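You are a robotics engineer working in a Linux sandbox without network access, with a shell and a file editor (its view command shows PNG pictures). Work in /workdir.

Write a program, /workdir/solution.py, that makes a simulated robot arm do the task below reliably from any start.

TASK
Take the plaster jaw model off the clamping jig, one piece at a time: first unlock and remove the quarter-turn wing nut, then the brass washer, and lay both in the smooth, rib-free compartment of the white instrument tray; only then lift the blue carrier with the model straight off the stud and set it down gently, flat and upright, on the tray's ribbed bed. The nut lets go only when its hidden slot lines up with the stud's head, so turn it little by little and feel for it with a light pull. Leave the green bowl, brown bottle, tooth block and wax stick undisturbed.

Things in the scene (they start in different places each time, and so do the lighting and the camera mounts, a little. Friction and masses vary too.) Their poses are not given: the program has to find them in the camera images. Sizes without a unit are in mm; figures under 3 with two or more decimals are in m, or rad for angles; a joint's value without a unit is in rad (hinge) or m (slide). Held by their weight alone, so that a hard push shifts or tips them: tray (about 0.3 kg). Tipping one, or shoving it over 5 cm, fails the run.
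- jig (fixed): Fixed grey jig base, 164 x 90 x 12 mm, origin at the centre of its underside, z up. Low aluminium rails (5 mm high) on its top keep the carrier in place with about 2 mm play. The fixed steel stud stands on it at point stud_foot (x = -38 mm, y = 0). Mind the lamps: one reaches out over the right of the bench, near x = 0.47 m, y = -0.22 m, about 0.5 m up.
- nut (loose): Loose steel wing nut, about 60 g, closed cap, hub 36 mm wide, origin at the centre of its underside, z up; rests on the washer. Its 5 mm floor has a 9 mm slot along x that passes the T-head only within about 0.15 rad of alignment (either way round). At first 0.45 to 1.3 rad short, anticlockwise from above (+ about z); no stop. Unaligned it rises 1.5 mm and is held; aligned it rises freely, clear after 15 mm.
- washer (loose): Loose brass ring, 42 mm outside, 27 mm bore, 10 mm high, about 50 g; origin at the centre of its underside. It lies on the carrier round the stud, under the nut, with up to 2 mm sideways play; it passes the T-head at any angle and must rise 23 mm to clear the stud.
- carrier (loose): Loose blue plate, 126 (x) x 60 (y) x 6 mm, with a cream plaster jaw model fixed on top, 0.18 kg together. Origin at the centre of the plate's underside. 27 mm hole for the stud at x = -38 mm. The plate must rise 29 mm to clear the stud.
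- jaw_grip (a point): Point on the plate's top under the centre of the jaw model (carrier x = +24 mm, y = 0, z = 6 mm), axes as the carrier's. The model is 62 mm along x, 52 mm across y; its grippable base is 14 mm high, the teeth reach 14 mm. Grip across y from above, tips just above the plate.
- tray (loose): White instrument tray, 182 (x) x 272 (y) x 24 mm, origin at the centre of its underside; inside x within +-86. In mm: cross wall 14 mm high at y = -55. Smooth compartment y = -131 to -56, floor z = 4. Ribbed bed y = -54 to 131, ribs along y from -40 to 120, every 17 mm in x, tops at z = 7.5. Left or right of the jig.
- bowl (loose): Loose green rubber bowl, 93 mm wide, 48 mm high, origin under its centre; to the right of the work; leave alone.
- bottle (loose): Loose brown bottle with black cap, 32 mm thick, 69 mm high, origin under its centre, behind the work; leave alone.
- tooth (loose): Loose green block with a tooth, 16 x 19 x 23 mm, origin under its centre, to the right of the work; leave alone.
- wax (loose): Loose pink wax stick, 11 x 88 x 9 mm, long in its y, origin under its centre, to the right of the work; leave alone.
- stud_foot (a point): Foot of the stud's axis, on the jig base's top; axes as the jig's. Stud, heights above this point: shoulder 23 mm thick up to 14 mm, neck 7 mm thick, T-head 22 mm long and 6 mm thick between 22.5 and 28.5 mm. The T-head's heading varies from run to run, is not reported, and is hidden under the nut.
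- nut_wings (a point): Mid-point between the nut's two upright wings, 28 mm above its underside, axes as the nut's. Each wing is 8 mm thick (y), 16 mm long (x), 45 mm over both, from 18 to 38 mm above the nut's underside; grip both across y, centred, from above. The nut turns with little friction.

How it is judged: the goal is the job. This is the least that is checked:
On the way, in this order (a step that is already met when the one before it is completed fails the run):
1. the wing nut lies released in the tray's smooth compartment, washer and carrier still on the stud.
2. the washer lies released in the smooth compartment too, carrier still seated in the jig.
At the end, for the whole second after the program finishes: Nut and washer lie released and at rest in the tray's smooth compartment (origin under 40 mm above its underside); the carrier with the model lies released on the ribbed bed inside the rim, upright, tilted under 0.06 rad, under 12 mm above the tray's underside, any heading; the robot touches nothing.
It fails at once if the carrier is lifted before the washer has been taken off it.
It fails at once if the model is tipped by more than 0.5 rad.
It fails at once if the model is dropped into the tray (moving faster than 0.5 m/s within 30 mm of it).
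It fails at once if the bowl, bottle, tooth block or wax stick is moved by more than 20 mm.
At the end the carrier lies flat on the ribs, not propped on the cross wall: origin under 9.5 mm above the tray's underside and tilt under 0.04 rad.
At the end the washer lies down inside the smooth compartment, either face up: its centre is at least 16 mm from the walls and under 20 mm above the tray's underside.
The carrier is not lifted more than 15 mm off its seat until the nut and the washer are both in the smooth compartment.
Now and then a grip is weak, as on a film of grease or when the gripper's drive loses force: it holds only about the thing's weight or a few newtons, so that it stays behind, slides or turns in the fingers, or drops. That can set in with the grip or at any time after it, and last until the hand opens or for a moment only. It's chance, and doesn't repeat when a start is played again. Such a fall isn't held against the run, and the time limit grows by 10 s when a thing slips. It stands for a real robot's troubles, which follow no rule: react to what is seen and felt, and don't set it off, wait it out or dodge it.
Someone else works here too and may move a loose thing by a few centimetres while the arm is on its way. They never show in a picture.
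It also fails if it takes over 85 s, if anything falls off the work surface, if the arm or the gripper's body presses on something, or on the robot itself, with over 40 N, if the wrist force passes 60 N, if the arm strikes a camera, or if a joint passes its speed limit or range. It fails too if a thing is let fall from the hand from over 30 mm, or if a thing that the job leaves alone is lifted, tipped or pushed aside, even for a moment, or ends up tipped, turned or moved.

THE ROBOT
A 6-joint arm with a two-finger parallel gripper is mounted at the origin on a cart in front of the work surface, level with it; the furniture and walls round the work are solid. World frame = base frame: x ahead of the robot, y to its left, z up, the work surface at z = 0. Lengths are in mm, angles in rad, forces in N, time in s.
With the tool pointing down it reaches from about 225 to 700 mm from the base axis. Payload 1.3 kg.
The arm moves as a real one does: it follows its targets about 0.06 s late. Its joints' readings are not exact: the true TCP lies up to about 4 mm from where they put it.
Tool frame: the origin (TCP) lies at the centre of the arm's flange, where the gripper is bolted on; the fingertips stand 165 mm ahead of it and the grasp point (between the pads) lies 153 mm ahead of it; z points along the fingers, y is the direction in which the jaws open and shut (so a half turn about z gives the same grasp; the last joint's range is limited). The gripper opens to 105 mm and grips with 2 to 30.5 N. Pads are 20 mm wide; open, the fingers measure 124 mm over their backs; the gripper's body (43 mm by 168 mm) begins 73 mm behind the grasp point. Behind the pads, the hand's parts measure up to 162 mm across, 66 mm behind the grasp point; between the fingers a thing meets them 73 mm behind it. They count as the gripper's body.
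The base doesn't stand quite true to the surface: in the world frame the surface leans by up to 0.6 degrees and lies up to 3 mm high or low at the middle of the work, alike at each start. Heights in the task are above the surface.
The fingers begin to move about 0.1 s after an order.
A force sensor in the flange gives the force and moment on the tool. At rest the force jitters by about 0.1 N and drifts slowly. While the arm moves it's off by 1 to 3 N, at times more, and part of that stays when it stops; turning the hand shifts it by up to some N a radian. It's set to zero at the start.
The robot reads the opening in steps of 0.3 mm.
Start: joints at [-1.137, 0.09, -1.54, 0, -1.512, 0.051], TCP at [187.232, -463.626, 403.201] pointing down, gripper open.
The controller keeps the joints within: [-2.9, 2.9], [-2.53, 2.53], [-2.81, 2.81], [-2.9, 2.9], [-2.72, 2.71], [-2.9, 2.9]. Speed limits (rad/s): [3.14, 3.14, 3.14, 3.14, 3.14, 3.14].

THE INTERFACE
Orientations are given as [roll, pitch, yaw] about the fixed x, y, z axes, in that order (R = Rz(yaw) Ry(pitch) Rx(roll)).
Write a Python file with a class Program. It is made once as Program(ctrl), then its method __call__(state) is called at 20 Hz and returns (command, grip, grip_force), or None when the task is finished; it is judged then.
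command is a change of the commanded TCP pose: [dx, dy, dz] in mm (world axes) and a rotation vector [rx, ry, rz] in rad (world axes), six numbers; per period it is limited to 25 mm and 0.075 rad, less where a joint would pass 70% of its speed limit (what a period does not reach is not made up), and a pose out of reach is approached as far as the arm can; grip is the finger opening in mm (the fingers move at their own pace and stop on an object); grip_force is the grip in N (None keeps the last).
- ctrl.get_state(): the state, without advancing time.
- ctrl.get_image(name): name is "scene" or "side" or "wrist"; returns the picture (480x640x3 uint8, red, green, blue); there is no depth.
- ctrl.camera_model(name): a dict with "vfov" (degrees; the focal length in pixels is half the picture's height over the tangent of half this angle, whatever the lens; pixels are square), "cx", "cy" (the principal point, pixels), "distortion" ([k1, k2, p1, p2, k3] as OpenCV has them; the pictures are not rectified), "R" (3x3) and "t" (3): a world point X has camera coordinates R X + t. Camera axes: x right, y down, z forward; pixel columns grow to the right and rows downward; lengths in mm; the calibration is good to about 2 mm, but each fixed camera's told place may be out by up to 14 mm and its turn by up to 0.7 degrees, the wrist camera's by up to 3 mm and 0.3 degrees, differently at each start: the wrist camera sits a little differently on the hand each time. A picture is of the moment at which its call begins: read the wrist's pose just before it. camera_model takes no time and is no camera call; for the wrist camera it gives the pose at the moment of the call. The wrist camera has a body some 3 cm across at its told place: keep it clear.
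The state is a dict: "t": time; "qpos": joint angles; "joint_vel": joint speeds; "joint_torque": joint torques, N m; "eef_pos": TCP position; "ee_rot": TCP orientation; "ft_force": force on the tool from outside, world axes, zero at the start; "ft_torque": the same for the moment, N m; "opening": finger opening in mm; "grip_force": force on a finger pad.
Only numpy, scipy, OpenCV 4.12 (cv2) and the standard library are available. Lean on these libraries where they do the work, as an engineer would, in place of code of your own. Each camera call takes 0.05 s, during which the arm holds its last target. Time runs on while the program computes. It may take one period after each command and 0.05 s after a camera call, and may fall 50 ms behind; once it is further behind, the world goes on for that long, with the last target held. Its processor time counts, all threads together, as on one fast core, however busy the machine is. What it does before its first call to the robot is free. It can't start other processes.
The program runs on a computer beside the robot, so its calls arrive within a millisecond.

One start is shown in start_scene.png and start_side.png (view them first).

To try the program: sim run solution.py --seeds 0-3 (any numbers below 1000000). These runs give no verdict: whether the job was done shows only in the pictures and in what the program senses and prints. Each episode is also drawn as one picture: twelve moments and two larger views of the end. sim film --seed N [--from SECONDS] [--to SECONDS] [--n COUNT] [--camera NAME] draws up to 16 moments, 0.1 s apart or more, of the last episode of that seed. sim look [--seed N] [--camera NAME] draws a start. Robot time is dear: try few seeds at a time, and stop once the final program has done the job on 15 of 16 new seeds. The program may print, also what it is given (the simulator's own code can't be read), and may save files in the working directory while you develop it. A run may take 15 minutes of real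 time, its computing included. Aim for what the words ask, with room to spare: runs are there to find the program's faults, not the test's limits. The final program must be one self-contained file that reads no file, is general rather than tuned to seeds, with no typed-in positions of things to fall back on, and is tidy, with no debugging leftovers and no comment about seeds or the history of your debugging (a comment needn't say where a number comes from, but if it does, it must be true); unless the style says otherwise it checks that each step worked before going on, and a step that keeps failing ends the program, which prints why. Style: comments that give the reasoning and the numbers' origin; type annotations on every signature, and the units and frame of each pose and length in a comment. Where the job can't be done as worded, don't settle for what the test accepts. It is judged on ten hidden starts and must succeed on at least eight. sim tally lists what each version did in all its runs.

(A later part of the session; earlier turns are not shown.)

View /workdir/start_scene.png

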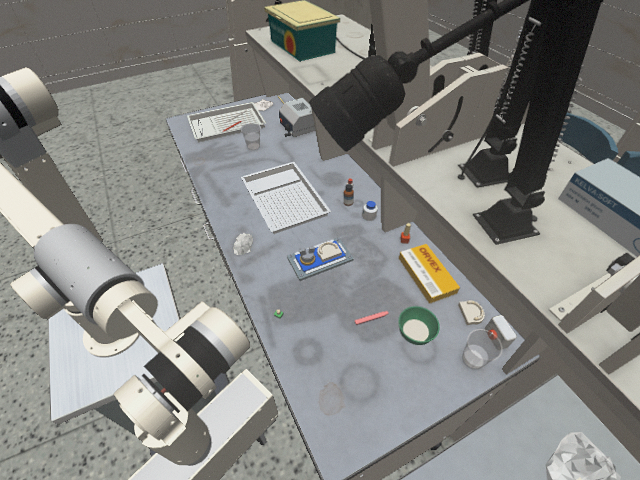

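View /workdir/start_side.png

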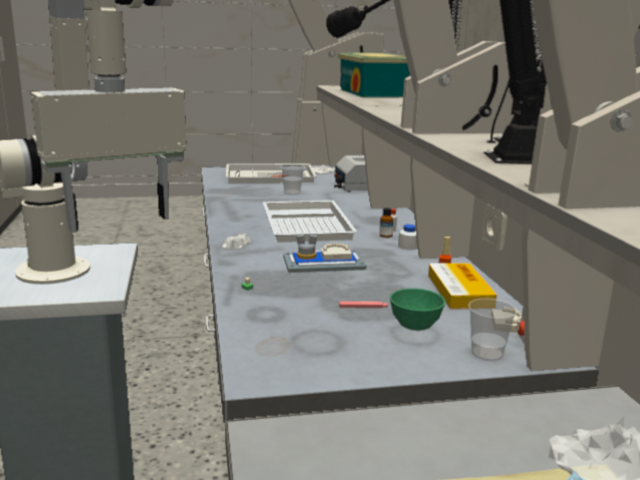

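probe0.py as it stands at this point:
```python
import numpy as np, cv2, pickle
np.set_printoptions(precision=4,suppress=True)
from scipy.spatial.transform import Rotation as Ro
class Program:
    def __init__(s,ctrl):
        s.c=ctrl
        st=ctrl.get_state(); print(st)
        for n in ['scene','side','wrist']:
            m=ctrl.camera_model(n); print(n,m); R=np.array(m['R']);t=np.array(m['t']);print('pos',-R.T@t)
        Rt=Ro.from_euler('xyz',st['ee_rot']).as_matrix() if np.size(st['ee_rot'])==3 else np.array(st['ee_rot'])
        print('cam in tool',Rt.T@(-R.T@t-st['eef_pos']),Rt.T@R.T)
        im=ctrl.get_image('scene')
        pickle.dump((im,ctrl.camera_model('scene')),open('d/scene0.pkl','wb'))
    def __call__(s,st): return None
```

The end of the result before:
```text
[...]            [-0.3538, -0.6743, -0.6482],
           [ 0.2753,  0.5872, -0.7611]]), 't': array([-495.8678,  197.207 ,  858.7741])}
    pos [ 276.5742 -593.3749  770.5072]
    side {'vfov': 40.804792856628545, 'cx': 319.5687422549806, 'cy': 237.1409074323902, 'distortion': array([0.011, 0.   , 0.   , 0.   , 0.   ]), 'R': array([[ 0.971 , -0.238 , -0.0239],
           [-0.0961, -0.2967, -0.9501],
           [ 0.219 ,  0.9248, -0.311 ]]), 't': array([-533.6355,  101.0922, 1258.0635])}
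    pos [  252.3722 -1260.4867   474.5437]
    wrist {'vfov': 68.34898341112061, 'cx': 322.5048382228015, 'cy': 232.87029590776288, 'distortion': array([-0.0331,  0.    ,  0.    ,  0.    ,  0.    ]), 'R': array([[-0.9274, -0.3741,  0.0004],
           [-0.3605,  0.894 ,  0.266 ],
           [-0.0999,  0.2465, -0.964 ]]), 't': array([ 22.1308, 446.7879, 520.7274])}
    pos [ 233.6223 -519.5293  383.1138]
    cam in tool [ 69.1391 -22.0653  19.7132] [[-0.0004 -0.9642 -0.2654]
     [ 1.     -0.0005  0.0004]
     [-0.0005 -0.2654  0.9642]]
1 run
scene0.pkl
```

```bash
cd /workdir; cat > util.py <<'E'
import numpy as np, cv2, pickle
np.set_printoptions(precision=3,suppress=True,linewidth=150)
def proj(m,P):
    P=np.asarray(P,float); c=P@np.array(m['R']).T+m['t']; f=240/np.tan(np.radians(m['vfov'])/2)
    x=c[...,:2]/c[...,2:]; r=(x**2).sum(-1,keepdims=True)
    return f*x*(1+m['distortion'][0]*r)+[m['cx'],m['cy']]
def ortho(im,m,x0,x1,y0,y1,z,s):
    # image up = +x, left=+y
    X,Y=np.meshgrid(np.arange(x1,x0,-s),np.arange(y1,y0,-s),indexing='ij')
    uv=proj(m,np.dstack([X,Y,np.full_like(X,z)])).astype(np.float32)
    return cv2.remap(im,uv[...,0],uv[...,1],cv2.INTER_CUBIC)
E
python3 -c "
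from util import *
im,m=pickle.load(open('d/scene0.pkl','rb'))
o=[]
for i in (1,2,3):
  a=ortho(cv2.imread(f'pics/look_{i}.png'),m,150.,750.,-500.,600.,10,1.)
  for x in range(200,750,100): cv2.line(a,(0,750-x),(1100,750-x),(0,0,255),1); cv2.putText(a,str(x),(0,750-x),0,.5,(0,255,255))
  for y in range(-400,600,100): cv2.line(a,(600-y,0),(600-y,600),(0,0,255),1); cv2.putText(a,str(y),(600-y,15),0,.5,(0,255,255))
  o.append(a)
cv2.imwrite('m.png',np.vstack(o[:2]))"
```

View /workdir/m.png

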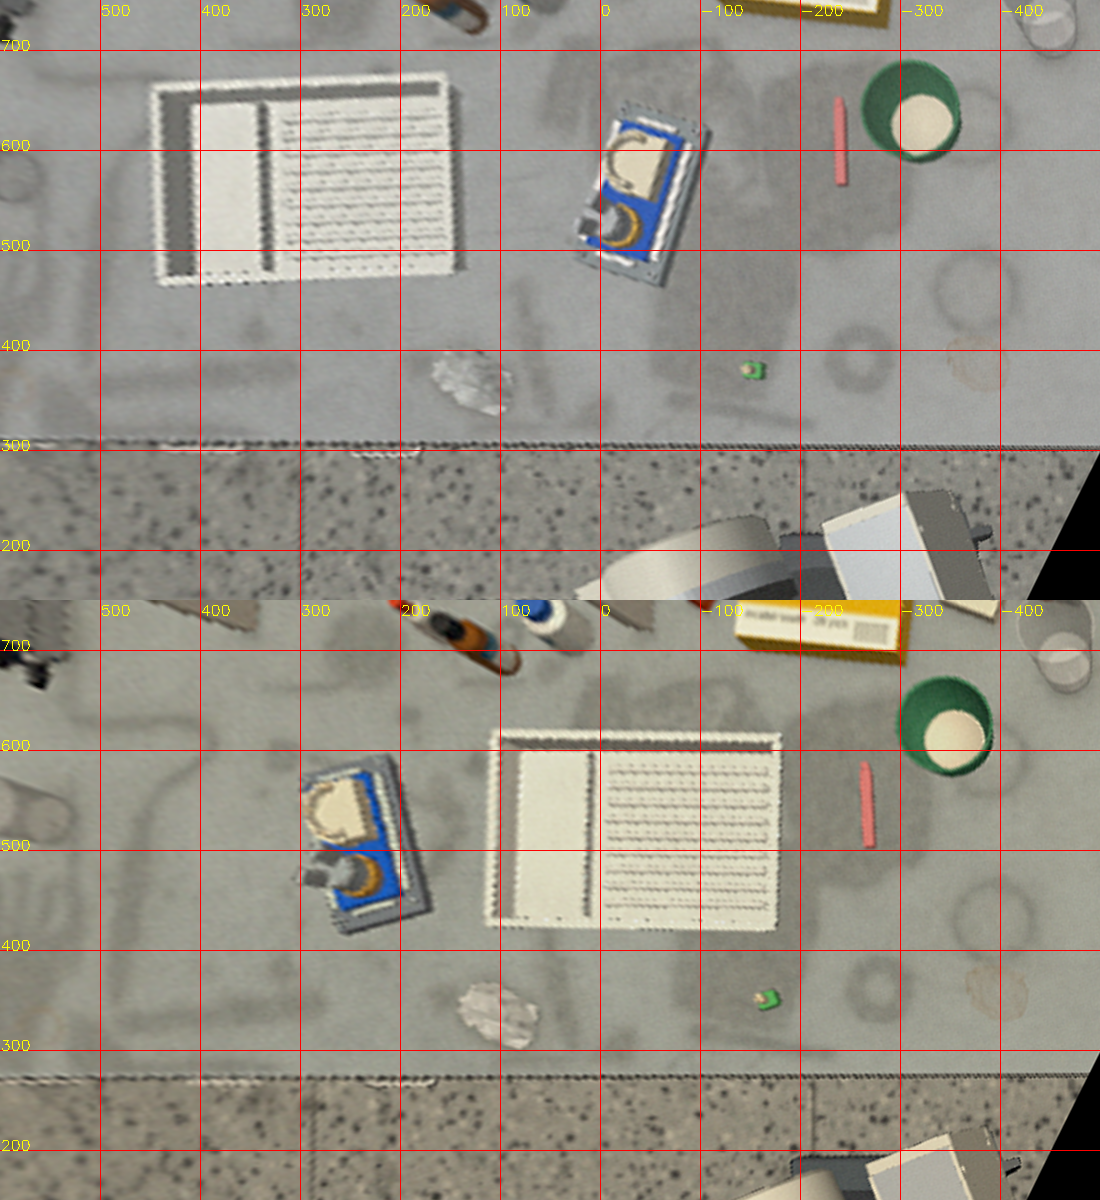

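```bash
cd /workdir; cat > probe1.py <<'E'
import numpy as np, cv2, pickle
from scipy.spatial.transform import Rotation as Ro
def Rd(yaw): return Ro.from_euler('xyz',[np.pi,0,yaw])
class Program:
    def __init__(s,ctrl):
        s.c=ctrl; s.st=ctrl.get_state(); s.p=np.array(s.st['eef_pos']); s.R=Ro.from_euler('xyz',s.st['ee_rot']); s.g=105; s.gen=s.run(); s.log=[]; s.im=[]
    def __call__(s,st):
        s.st=st; s.log.append((st,s.p.copy(),s.R.as_matrix()))
        return next(s.gen,None)
    def mv(s,p,yaw,v=300):
        p0,R0=s.p.copy(),s.R; p=np.array(p,float); rv=(Rd(yaw)*R0.inv()).as_rotvec()
        n=int(max(np.linalg.norm(p-p0)/v,np.linalg.norm(rv)/1.2,.2)*1.57*20)+1
        for i in range(1,n+1):
            a=.5-.5*np.cos(np.pi*i/n); q=p0+a*(p-p0); R=Ro.from_rotvec(a*rv)*R0
            c=np.r_[q-s.p,(R*s.R.inv()).as_rotvec()]; s.p,s.R=q,R
            yield c,s.g,20
        for i in range(6): yield np.zeros(6),s.g,20
    def shot(s,n='wrist'):
        st=s.c.get_state(); m=s.c.camera_model(n); s.im.append((n,s.c.get_image(n),m,st))
    def run(s):
        s.shot('scene'); s.shot('side'); s.shot()
        _,im,m,_=s.im[0]
        b=im.astype(int); mask=((b[...,2]-b[...,0]>70)&(b[...,2]-b[...,1]>45)).astype(np.uint8)
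        n,l,stt,c=cv2.connectedComponentsWithStats(cv2.dilate(mask,np.ones((7,7))))
        k=1+np.argmax(stt[1:,4]); f=240/np.tan(np.radians(m['vfov'])/2)
        d=m['R'].T@np.r_[(c[k]-[m['cx'],m['cy']])/f,1]; o=-m['R'].T@m['t']; J=o+d*(18-o[2])/d[2]; print(J)
        ty=J[1]+310 if J[1]<100 else J[1]-280
        yield from s.mv([290,-170,370],-0.5)
        yield from s.mv([420,100,370],0); s.shot()
        yield from s.mv([J[0]-25,J[1],320],0); s.shot()
        yield from s.mv([J[0]-25,J[1],255],0); s.shot()
        s.g=30
        yield from s.mv([J[0]-25,J[1],255],-.8); s.shot()
        s.g=0
        yield from s.mv([J[0]-25,J[1],255],.8); s.shot()
        s.g=60
        yield from s.mv([J[0]-25,J[1],255],1.6); s.shot(); s.shot('scene'); s.shot('side')
        s.g=105
        yield from s.mv([J[0]-10,ty,350],0); s.shot()
        yield from s.mv([J[0]-10,ty+60,280],1.57); s.shot()
        yield from s.mv([J[0]-10,ty+60,280],0); s.shot()
        yield from s.mv([J[0]-10,ty+60,280],-1.57); s.shot();s.shot('scene')
        pickle.dump((s.im,s.log),open('d/p1_%d.pkl'%J[1],'wb'))
E
sim run probe1.py --seeds 0-1; ls d pics
```

```text
seed 0: ran (22.6 s)
  peaks (forces smoothed over 0.04 s; joint_speed as a share of its limit): {'wrist_N': 1.64, 'joint_speed': 0.52}
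  printed:
    [552.05870628 -45.33731884  18.        ]
seed 1: ran (22.55 s)
  peaks (forces smoothed over 0.04 s; joint_speed as a share of its limit): {'wrist_N': 1.58, 'joint_speed': 0.39}
  printed:
    [535.42434984 238.36919945  18.        ]
seed 0 drawn, picture: /workdir/pics/film_3_0.png
seed 1 drawn, picture: /workdir/pics/film_3_1.png
2 run
d:
p1_-45.pkl
p1_238.pkl
scene0.pkl

pics:
film_3_0.png
film_3_1.png
look_1.png
look_2.png
look_3.png
look_4.png
look_5.png
look_6.png
look_7.png
```

```bash
cd /workdir; python3 -c "
from util import *
for k,f in enumerate(['d/p1_-45.pkl','d/p1_238.pkl']):
  ims,log=pickle.load(open(f,'rb'))
  L=[i[1][...,::-1] for i in ims[3:]]
  L=L[:12]
  cv2.imwrite(f'm{k}.png',np.vstack([np.hstack(L[i:i+3]) for i in range(0,12,3)]))
  for i in ims: print(i[3]['eef_pos'],i[3]['ee_rot'],i[3]['qpos'],i[3]['ft_force'],i[3]['opening'])
"
```

View /workdir/m0.png

View /workdir/pics/film_3_0.png

```text
[ 187.277 -463.695  402.871] [-3.142  0.001 -1.187] [-1.137  0.091 -1.54   0.    -1.511  0.05 ] [0. 0. 0.] 104.976
[ 187.277 -463.699  402.883] [-3.142  0.001 -1.187] [-1.137  0.091 -1.54   0.    -1.511  0.051] [ 0.04  -0.04   0.032] 104.976
[ 187.283 -463.7    402.891] [-3.142  0.001 -1.187] [-1.136  0.091 -1.54   0.    -1.511  0.051] [ 0.021 -0.186  0.082] 104.976
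[419.577 100.061 370.456] [ 3.142 -0.001  0.   ] [ 0.293 -0.11  -1.809 -0.    -1.442  0.293] [-7.49  -2.667 -0.367] 104.976
[527.242 -45.508 319.611] [ 3.141  0.001 -0.   ] [-0.038  0.215 -1.582 -0.    -1.346 -0.038] [-6.96  -2.18   0.379] 104.976
[527.349 -45.511 256.006] [ 3.141 -0.002 -0.   ] [-0.038  0.27  -1.658 -0.    -1.211 -0.038] [-6.76  -2.644  0.04 ] 104.976
[527.361 -45.517 256.034] [-3.14  -0.002 -0.8  ] [-0.038  0.27  -1.658 -0.    -1.211  0.762] [-2.097  0.181  0.073] 30.132
[527.048 -45.311 255.518] [ 3.141 -0.001  0.8  ] [-0.038  0.27  -1.659 -0.    -1.211 -0.838] [-7.625 -7.742  0.191] 0.324
[526.973 -45.187 255.49 ] [ 3.141 -0.001  1.6  ] [-0.038  0.27  -1.659  0.001 -1.212 -1.638] [ -4.694 -11.697  -0.228] 59.94
[526.967 -45.184 255.488] [ 3.141 -0.001  1.6  ] [-0.038  0.27  -1.659  0.001 -1.212 -1.638] [ -4.815 -11.605  -0.406] 59.94
[526.964 -45.185 255.489] [ 3.141 -0.001  1.6  ] [-0.038  0.27  -1.659  0.001 -1.212 -1.638] [ -4.933 -11.754  -0.013] 59.94
[541.667 264.922 349.447] [3.141 0.001 0.001] [ 0.497  0.424 -1.262  0.    -1.457  0.496] [-6.701 -2.919 -0.287] 104.976
[542.09 324.55 280.39] [3.141 0.    1.57 ] [ 0.579  0.552 -1.241 -0.    -1.349 -0.99 ] [ -4.623 -11.835   0.011] 104.976
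[541.994 324.821 280.374] [-3.141 -0.    -0.   ] [ 0.58   0.552 -1.241  0.    -1.349  0.58 ] [-6.437 -3.148  0.502] 104.976
[542.078 324.774 280.147] [-3.142 -0.001 -1.57 ] [ 0.58   0.552 -1.24  -0.    -1.349  2.15 ] [ 1.766 -0.785  0.299] 104.976
[542.073 324.775 280.141] [ 3.142 -0.001 -1.57 ] [ 0.58   0.552 -1.24  -0.    -1.349  2.15 ] [ 1.855 -0.959  0.096] 104.976
[ 187.279 -463.694  402.867] [-3.142  0.001 -1.187] [-1.137  0.091 -1.54   0.    -1.511  0.051] [0. 0. 0.] 104.976
[ 187.279 -463.698  402.88 ] [-3.142  0.001 -1.187] [-1.137  0.091 -1.54   0.    -1.511  0.05 ] [-0.018  0.002  0.174] 104.976
[ 187.283 -463.701  402.892] [-3.142  0.001 -1.187] [-1.136  0.091 -1.54   0.    -1.511  0.05 ] [ 0.244 -0.038  0.069] 104.976
[419.575 100.06  370.456] [ 3.142 -0.001  0.   ] [ 0.293 -0.11  -1.809 -0.    -1.442  0.293] [ 1.178  4.926 -0.319] 104.976
[510.673 238.809 319.326] [3.141 0.001 0.   ] [ 0.482  0.318 -1.46  -0.    -1.365  0.482] [1.548 4.652 0.415] 104.976
[510.41  238.67  256.255] [-3.141 -0.002  0.   ] [ 0.482  0.367 -1.537 -0.    -1.235  0.482] [0.677 4.343 0.425] 104.976
[510.458 238.672 255.702] [-3.141 -0.001 -0.8  ] [ 0.482  0.368 -1.537 -0.001 -1.235  1.282] [1.154 1.138 0.433] 30.132
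[510.464 238.679 255.55 ] [ 3.141 -0.001  0.801] [ 0.482  0.369 -1.537 -0.001 -1.235 -0.318] [-0.511  7.604  0.726] 0.324
[510.385 238.431 255.255] [ 3.141 -0.001  1.6  ] [ 0.482  0.369 -1.538  0.    -1.235 -1.119] [-3.446  7.634  0.147] 59.94
[510.379 238.434 255.245] [ 3.141 -0.001  1.6  ] [ 0.482  0.369 -1.538  0.001 -1.235 -1.119] [-3.551  7.568 -0.113] 59.94
[510.379 238.432 255.245] [ 3.141 -0.001  1.6  ] [ 0.482  0.369 -1.538  0.001 -1.235 -1.119] [-3.244  7.446 -0.167] 59.94
[525.176 -41.711 350.071] [-3.141 -0.    -0.001] [-0.031  0.19  -1.544  0.001 -1.407 -0.031] [ 1.837  5.088 -0.711] 104.976
[525.551  18.208 280.998] [ 3.14 -0.    1.57] [ 0.083  0.235 -1.643  0.    -1.262 -1.487] [-3.56   7.443  0.418] 104.976
[525.37   18.5   280.245] [-3.141 -0.    -0.   ] [ 0.083  0.236 -1.644  0.    -1.261  0.083] [1.684 4.691 0.497] 104.976
[525.409  18.381 280.273] [-3.141 -0.001 -1.57 ] [ 0.083  0.236 -1.644 -0.001 -1.261  1.654] [-1.158 -0.739 -0.185] 104.976
[525.41   18.416 280.276] [-3.141 -0.001 -1.57 ] [ 0.083  0.236 -1.644 -0.001 -1.261  1.654] [-1.051 -0.443  0.014] 104.976
```

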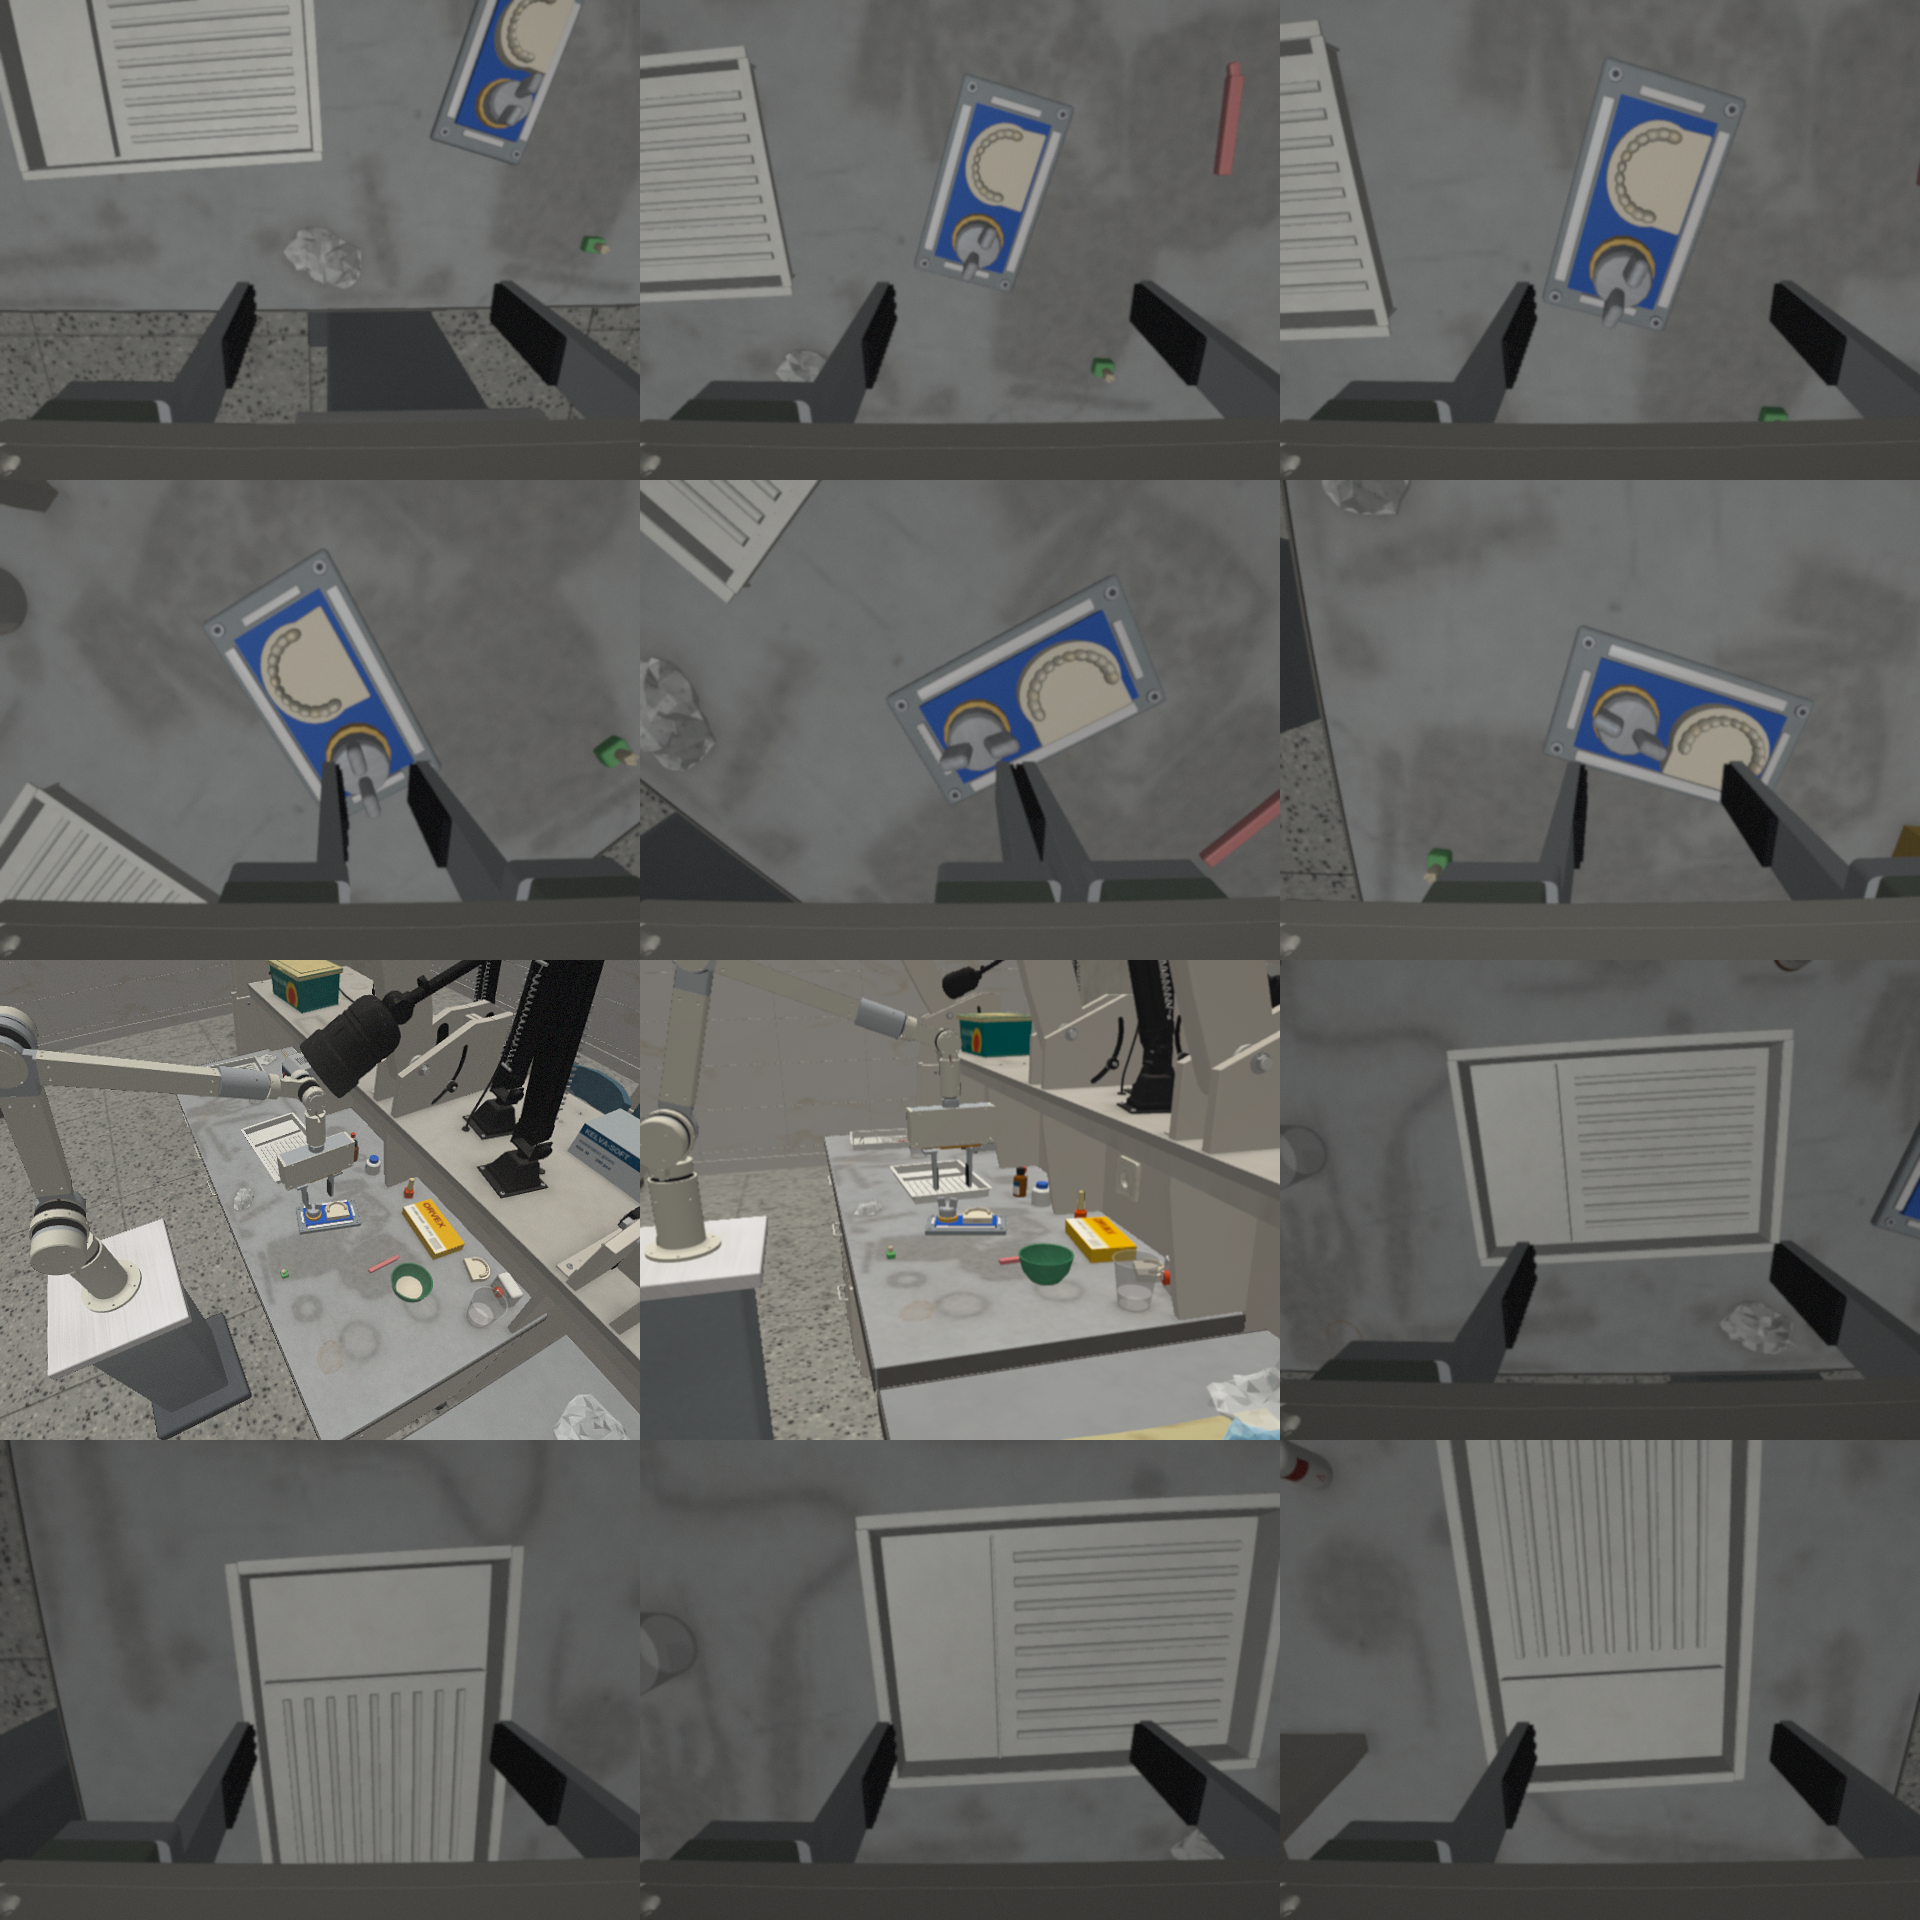

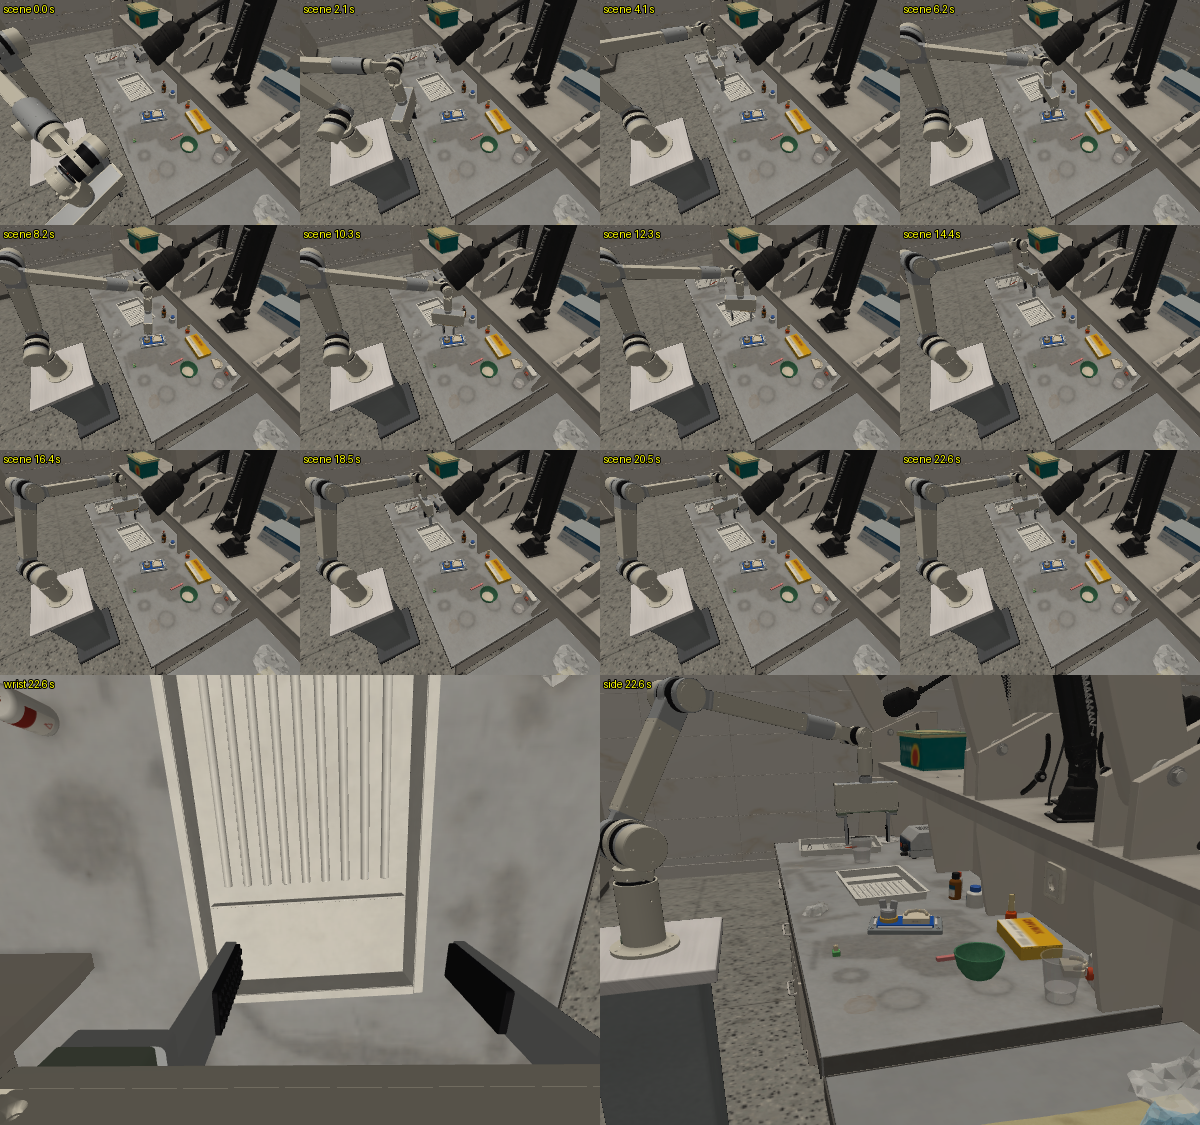

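```bash
cd /workdir; python3 -c "
from util import *
o=[]
for k,(f,J) in enumerate([('d/p1_-45.pkl',(552,-45)),('d/p1_238.pkl',(535,238))]):
  ims,log=pickle.load(open(f,'rb'))
  r=[]
  for i in (4,5,7,8):
    n,im,m,st=ims[i]
    r.append(ortho(im,m,J[0]-100.,J[0]+100.,J[1]-70.,J[1]+70.,18,.29)[...,::-1][:689,:482])
  o.append(np.hstack(r))
cv2.imwrite('m.png',cv2.convertScaleAbs(np.vstack(o),alpha=1.4))
r=[]
for f in ['d/p1_-45.pkl','d/p1_238.pkl']:
  ims,log=pickle.load(open(f,'rb'))
  r.append(np.hstack([cv2.resize(ims[i][1][200:440,200:500,::-1],None,fx=2.1,fy=2.1,interpolation=cv2.INTER_CUBIC) for i in (6,7,8)]))
cv2.imwrite('m1.png',cv2.convertScaleAbs(np.vstack(r),alpha=1.8))
"
```

View /workdir/m.png

View /workdir/m1.png

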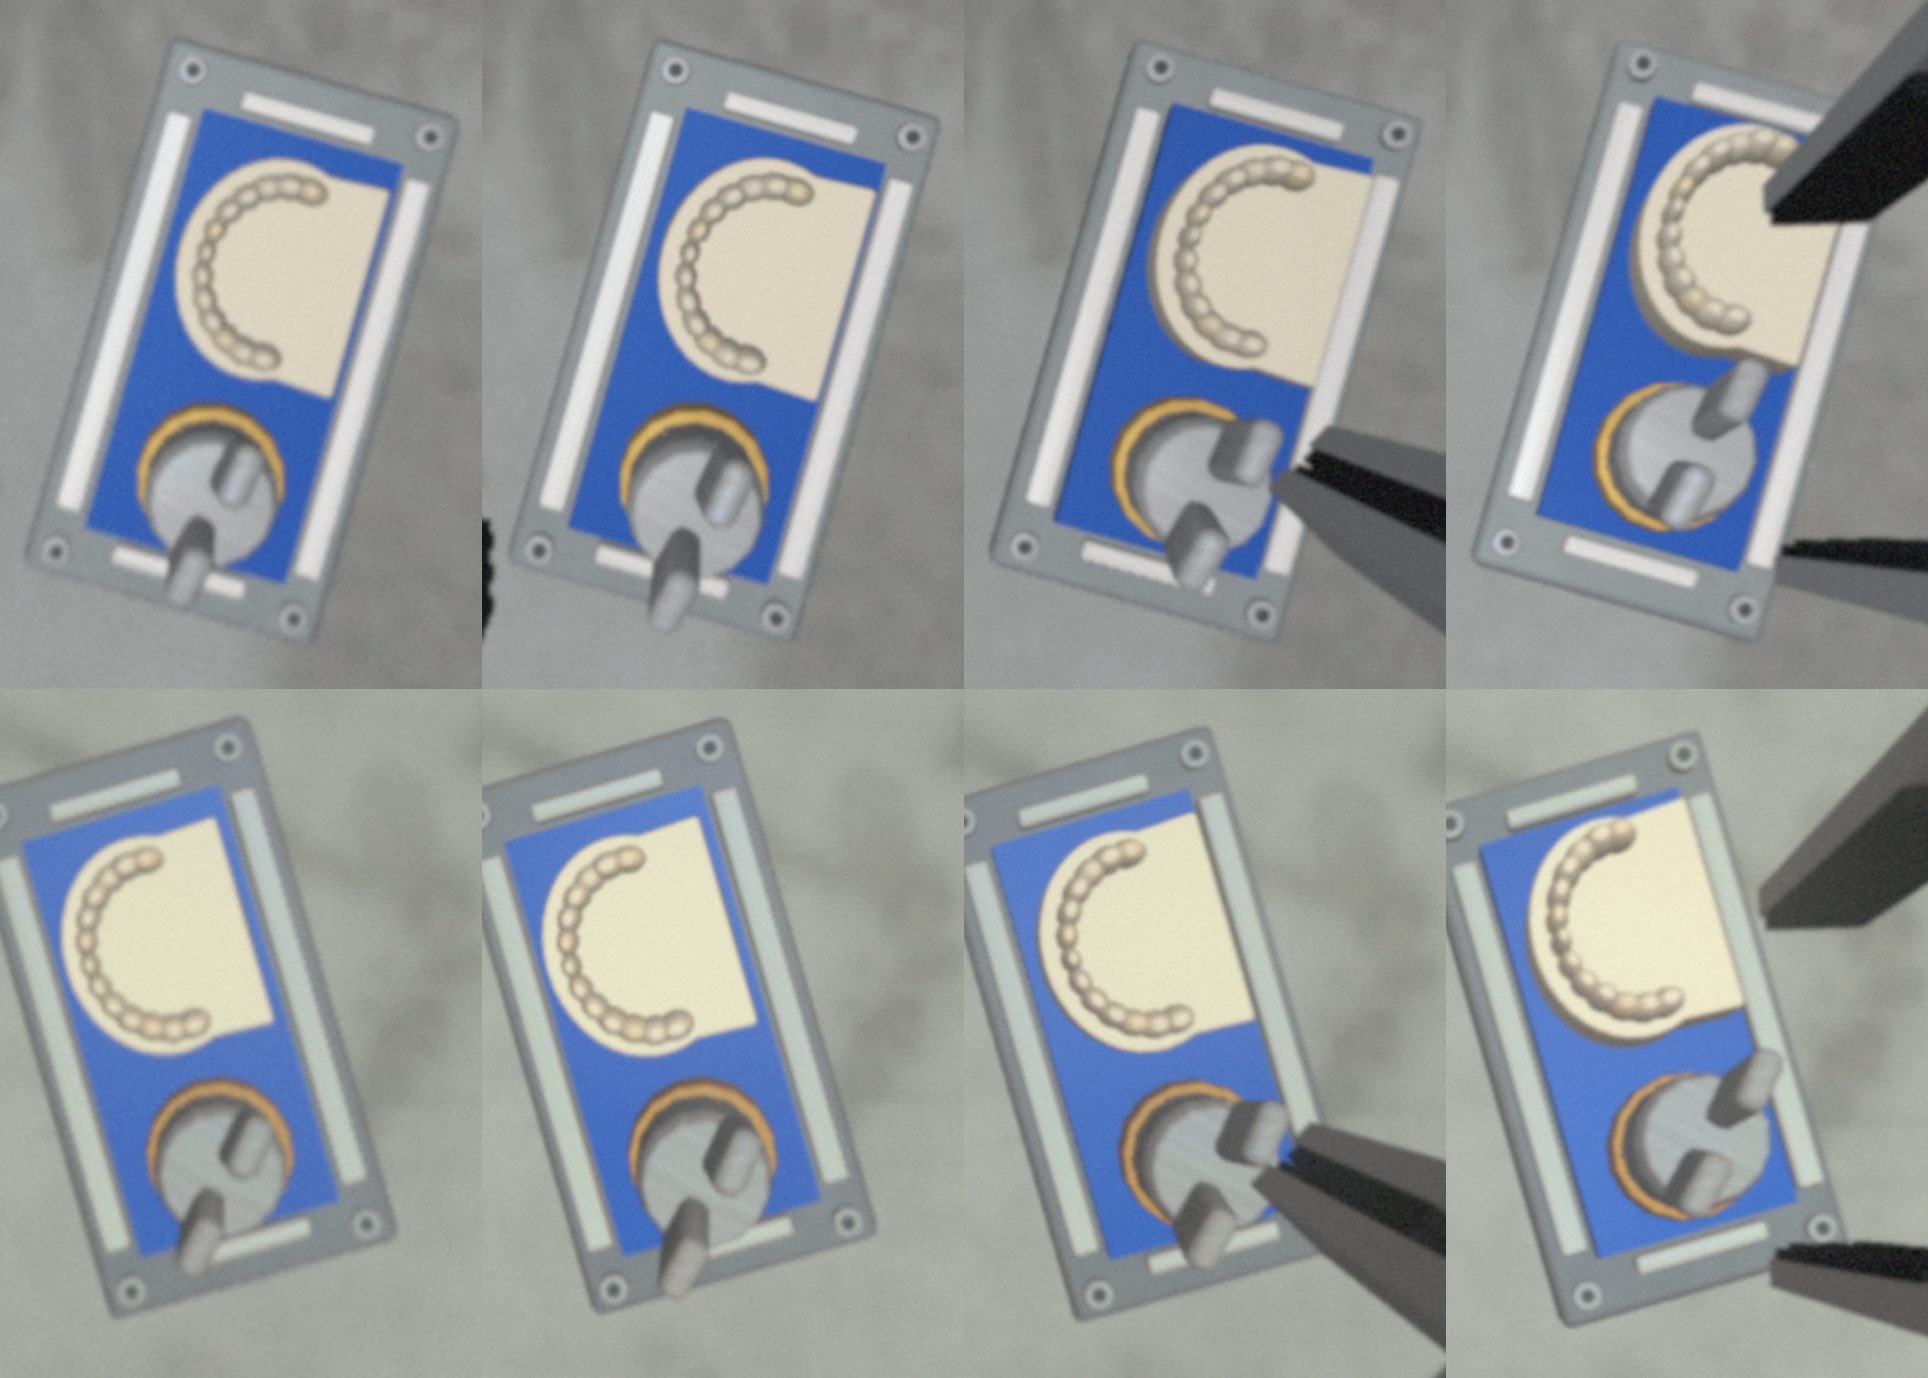

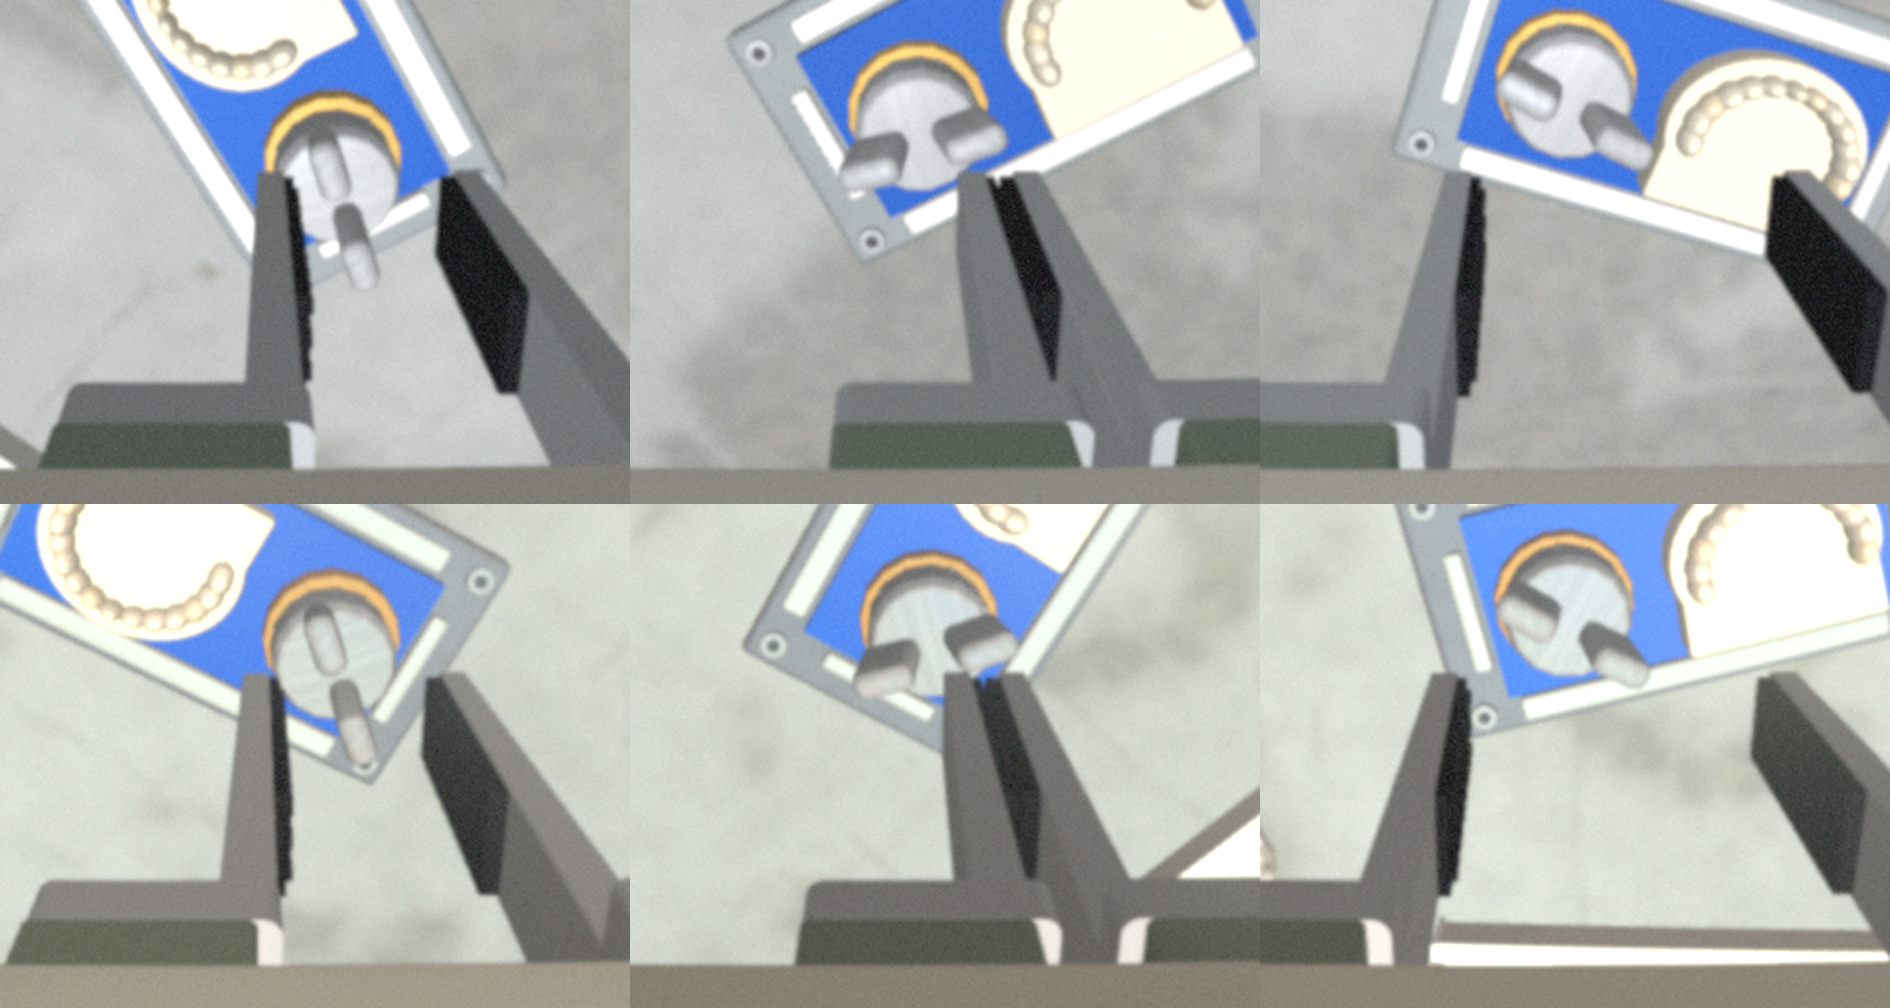

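```bash
cd /workdir; cat >> util.py <<'E'
def plot(t,series,fn,W=1600,H=220):
    out=[]
    for name,Y in series:
        Y=np.asarray(Y,float).reshape(len(t),-1); im=np.full((H,W,3),255,np.uint8); lo,hi=Y.min(),Y.max()+1e-6
        X=(np.asarray(t)-t[0])/(t[-1]-t[0])*(W-1)
        for s in range(int(t[0])+1,int(t[-1])+1):
            x=int((s-t[0])/(t[-1]-t[0])*W); cv2.line(im,(x,0),(x,H),(225,225,225)); cv2.putText(im,str(s),(x,H-3),0,.35,(0,0,0))
        if lo<0<hi: y=int((hi)/(hi-lo)*(H-10)+5); cv2.line(im,(0,y),(W,y),(200,200,200))
        for k in range(Y.shape[1]): cv2.polylines(im,[np.c_[X,(hi-Y[:,k])/(hi-lo)*(H-10)+5].astype(np.int32)],False,[(0,0,255),(0,160,0),(255,0,0),(0,0,0)][k],1,cv2.LINE_AA)
        cv2.putText(im,f'{name} [{lo:.2f},{hi:.2f}]',(5,15),0,.5,(0,0,0)); im[-1]=0; out.append(im)
    cv2.imwrite(fn,np.vstack(out))
def ray(m,uv):
    f=240/np.tan(np.radians(m['vfov'])/2); x=(np.array(uv,float)-[m['cx'],m['cy']])/f; x=x/(1+m['distortion'][0]*(x@x))
    return -m['R'].T@m['t'], m['R'].T@np.r_[x,1]
E
python3 -c "
from util import *
ims,log=pickle.load(open('d/p1_-45.pkl','rb'))
t=[l[0]['t'] for l in log]
plot(t,[('F',[l[0]['ft_force'] for l in log]),('Fz',[l[0]['ft_force'][2] for l in log]),('T',[l[0]['ft_torque'] for l in log]),('err',[l[0]['eef_pos']-l[1] for l in log]),('yaw',[l[0]['ee_rot'][2] for l in log]),('open',[l[0]['opening'] for l in log])],'m.png')
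ms,md=ims[0][2],ims[1][2]
for uv in [(319,87),(450,145),(638,218)]:
  o,d=ray(md,uv); print([o+d*(z-o[2])/d[2] for z in (240,270,300)])
for uv in [(247,32),(400,165),(600,370)]:
  o,d=ray(ms,uv); print([o+d*(z-o[2])/d[2] for z in (240,270,300)])
print(proj(ms,[470,-220,500]),proj(md,[470,-220,500]))
for uv in [(349,204),(370,217),(407,241),(384,230)]:
  o,d=ray(ms,uv); print(o+d*(0-o[2])/d[2])
print([(l[0]['t'],l[0]['opening']) for l in log if 8.3<l[0]['t']<10.5])
"
```

View /workdir/m.png

```text
[array([ 878.829, 1329.039,  240.   ]), array([798.7  , 997.818, 270.   ]), array([718.571, 666.597, 300.   ])]
[array([810.388, -64.512, 240.   ]), array([ 739.014, -217.487,  270.   ]), array([ 667.639, -370.462,  300.   ])]
[array([ 809.329, -610.566,  240.   ]), array([ 738.089, -693.696,  270.   ]), array([ 666.85 , -776.826,  300.   ])]
[array([ 726.172, 1013.097,  240.   ]), array([700.747, 922.252, 270.   ]), array([675.323, 831.406, 300.   ])]
[array([755.519, -40.419, 240.   ]), array([728.435, -71.689, 270.   ]), array([ 701.351, -102.958,  300.   ])]
[array([ 734.317, -599.019,  240.   ]), array([ 708.432, -598.7  ,  270.   ]), array([ 682.547, -598.381,  300.   ])]
[328.989 139.21 ] [295.786   8.956]
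[715.414 118.951   0.   ]
[743.09   38.899  -0.   ]
[785.206 -92.895   0.   ]
[750.853 -26.247   0.   ]
[(8.35, 0.324), (8.4, 0.324), (8.45, 0.324), (8.5, 0.324), (8.55, 0.324), (8.6, 0.324), (8.65, 0.324), (8.7, 0.324), (8.75, 0.324), (8.8, 0.324), (8.85, 0.324), (8.9, 0.324), (8.95, 0.324), (9.0, 0.324), (9.05, 0.324), (9.1, 0.324), (9.15, 0.324), (9.2, 0.324), (9.25, 0.324), (9.3, 0.324), (9.35, 0.324), (9.4, 0.324), (9.45, 0.324), (9.5, 0.324), (9.55, 0.324), (9.6, 0.324), (9.65, 0.324), (9.7, 0.324), (9.75, 0.324), (9.8, 0.324), (9.85, 0.324), (9.9, 0.324), (10.0, 0.324), (10.05, 0.324), (10.1, 5.508), (10.15, 14.58), (10.2, 25.272000000000002), (10.25, 36.288000000000004), (10.3, 47.628), (10.35, 55.728), (10.4, 58.32), (10.45, 59.616)]
```

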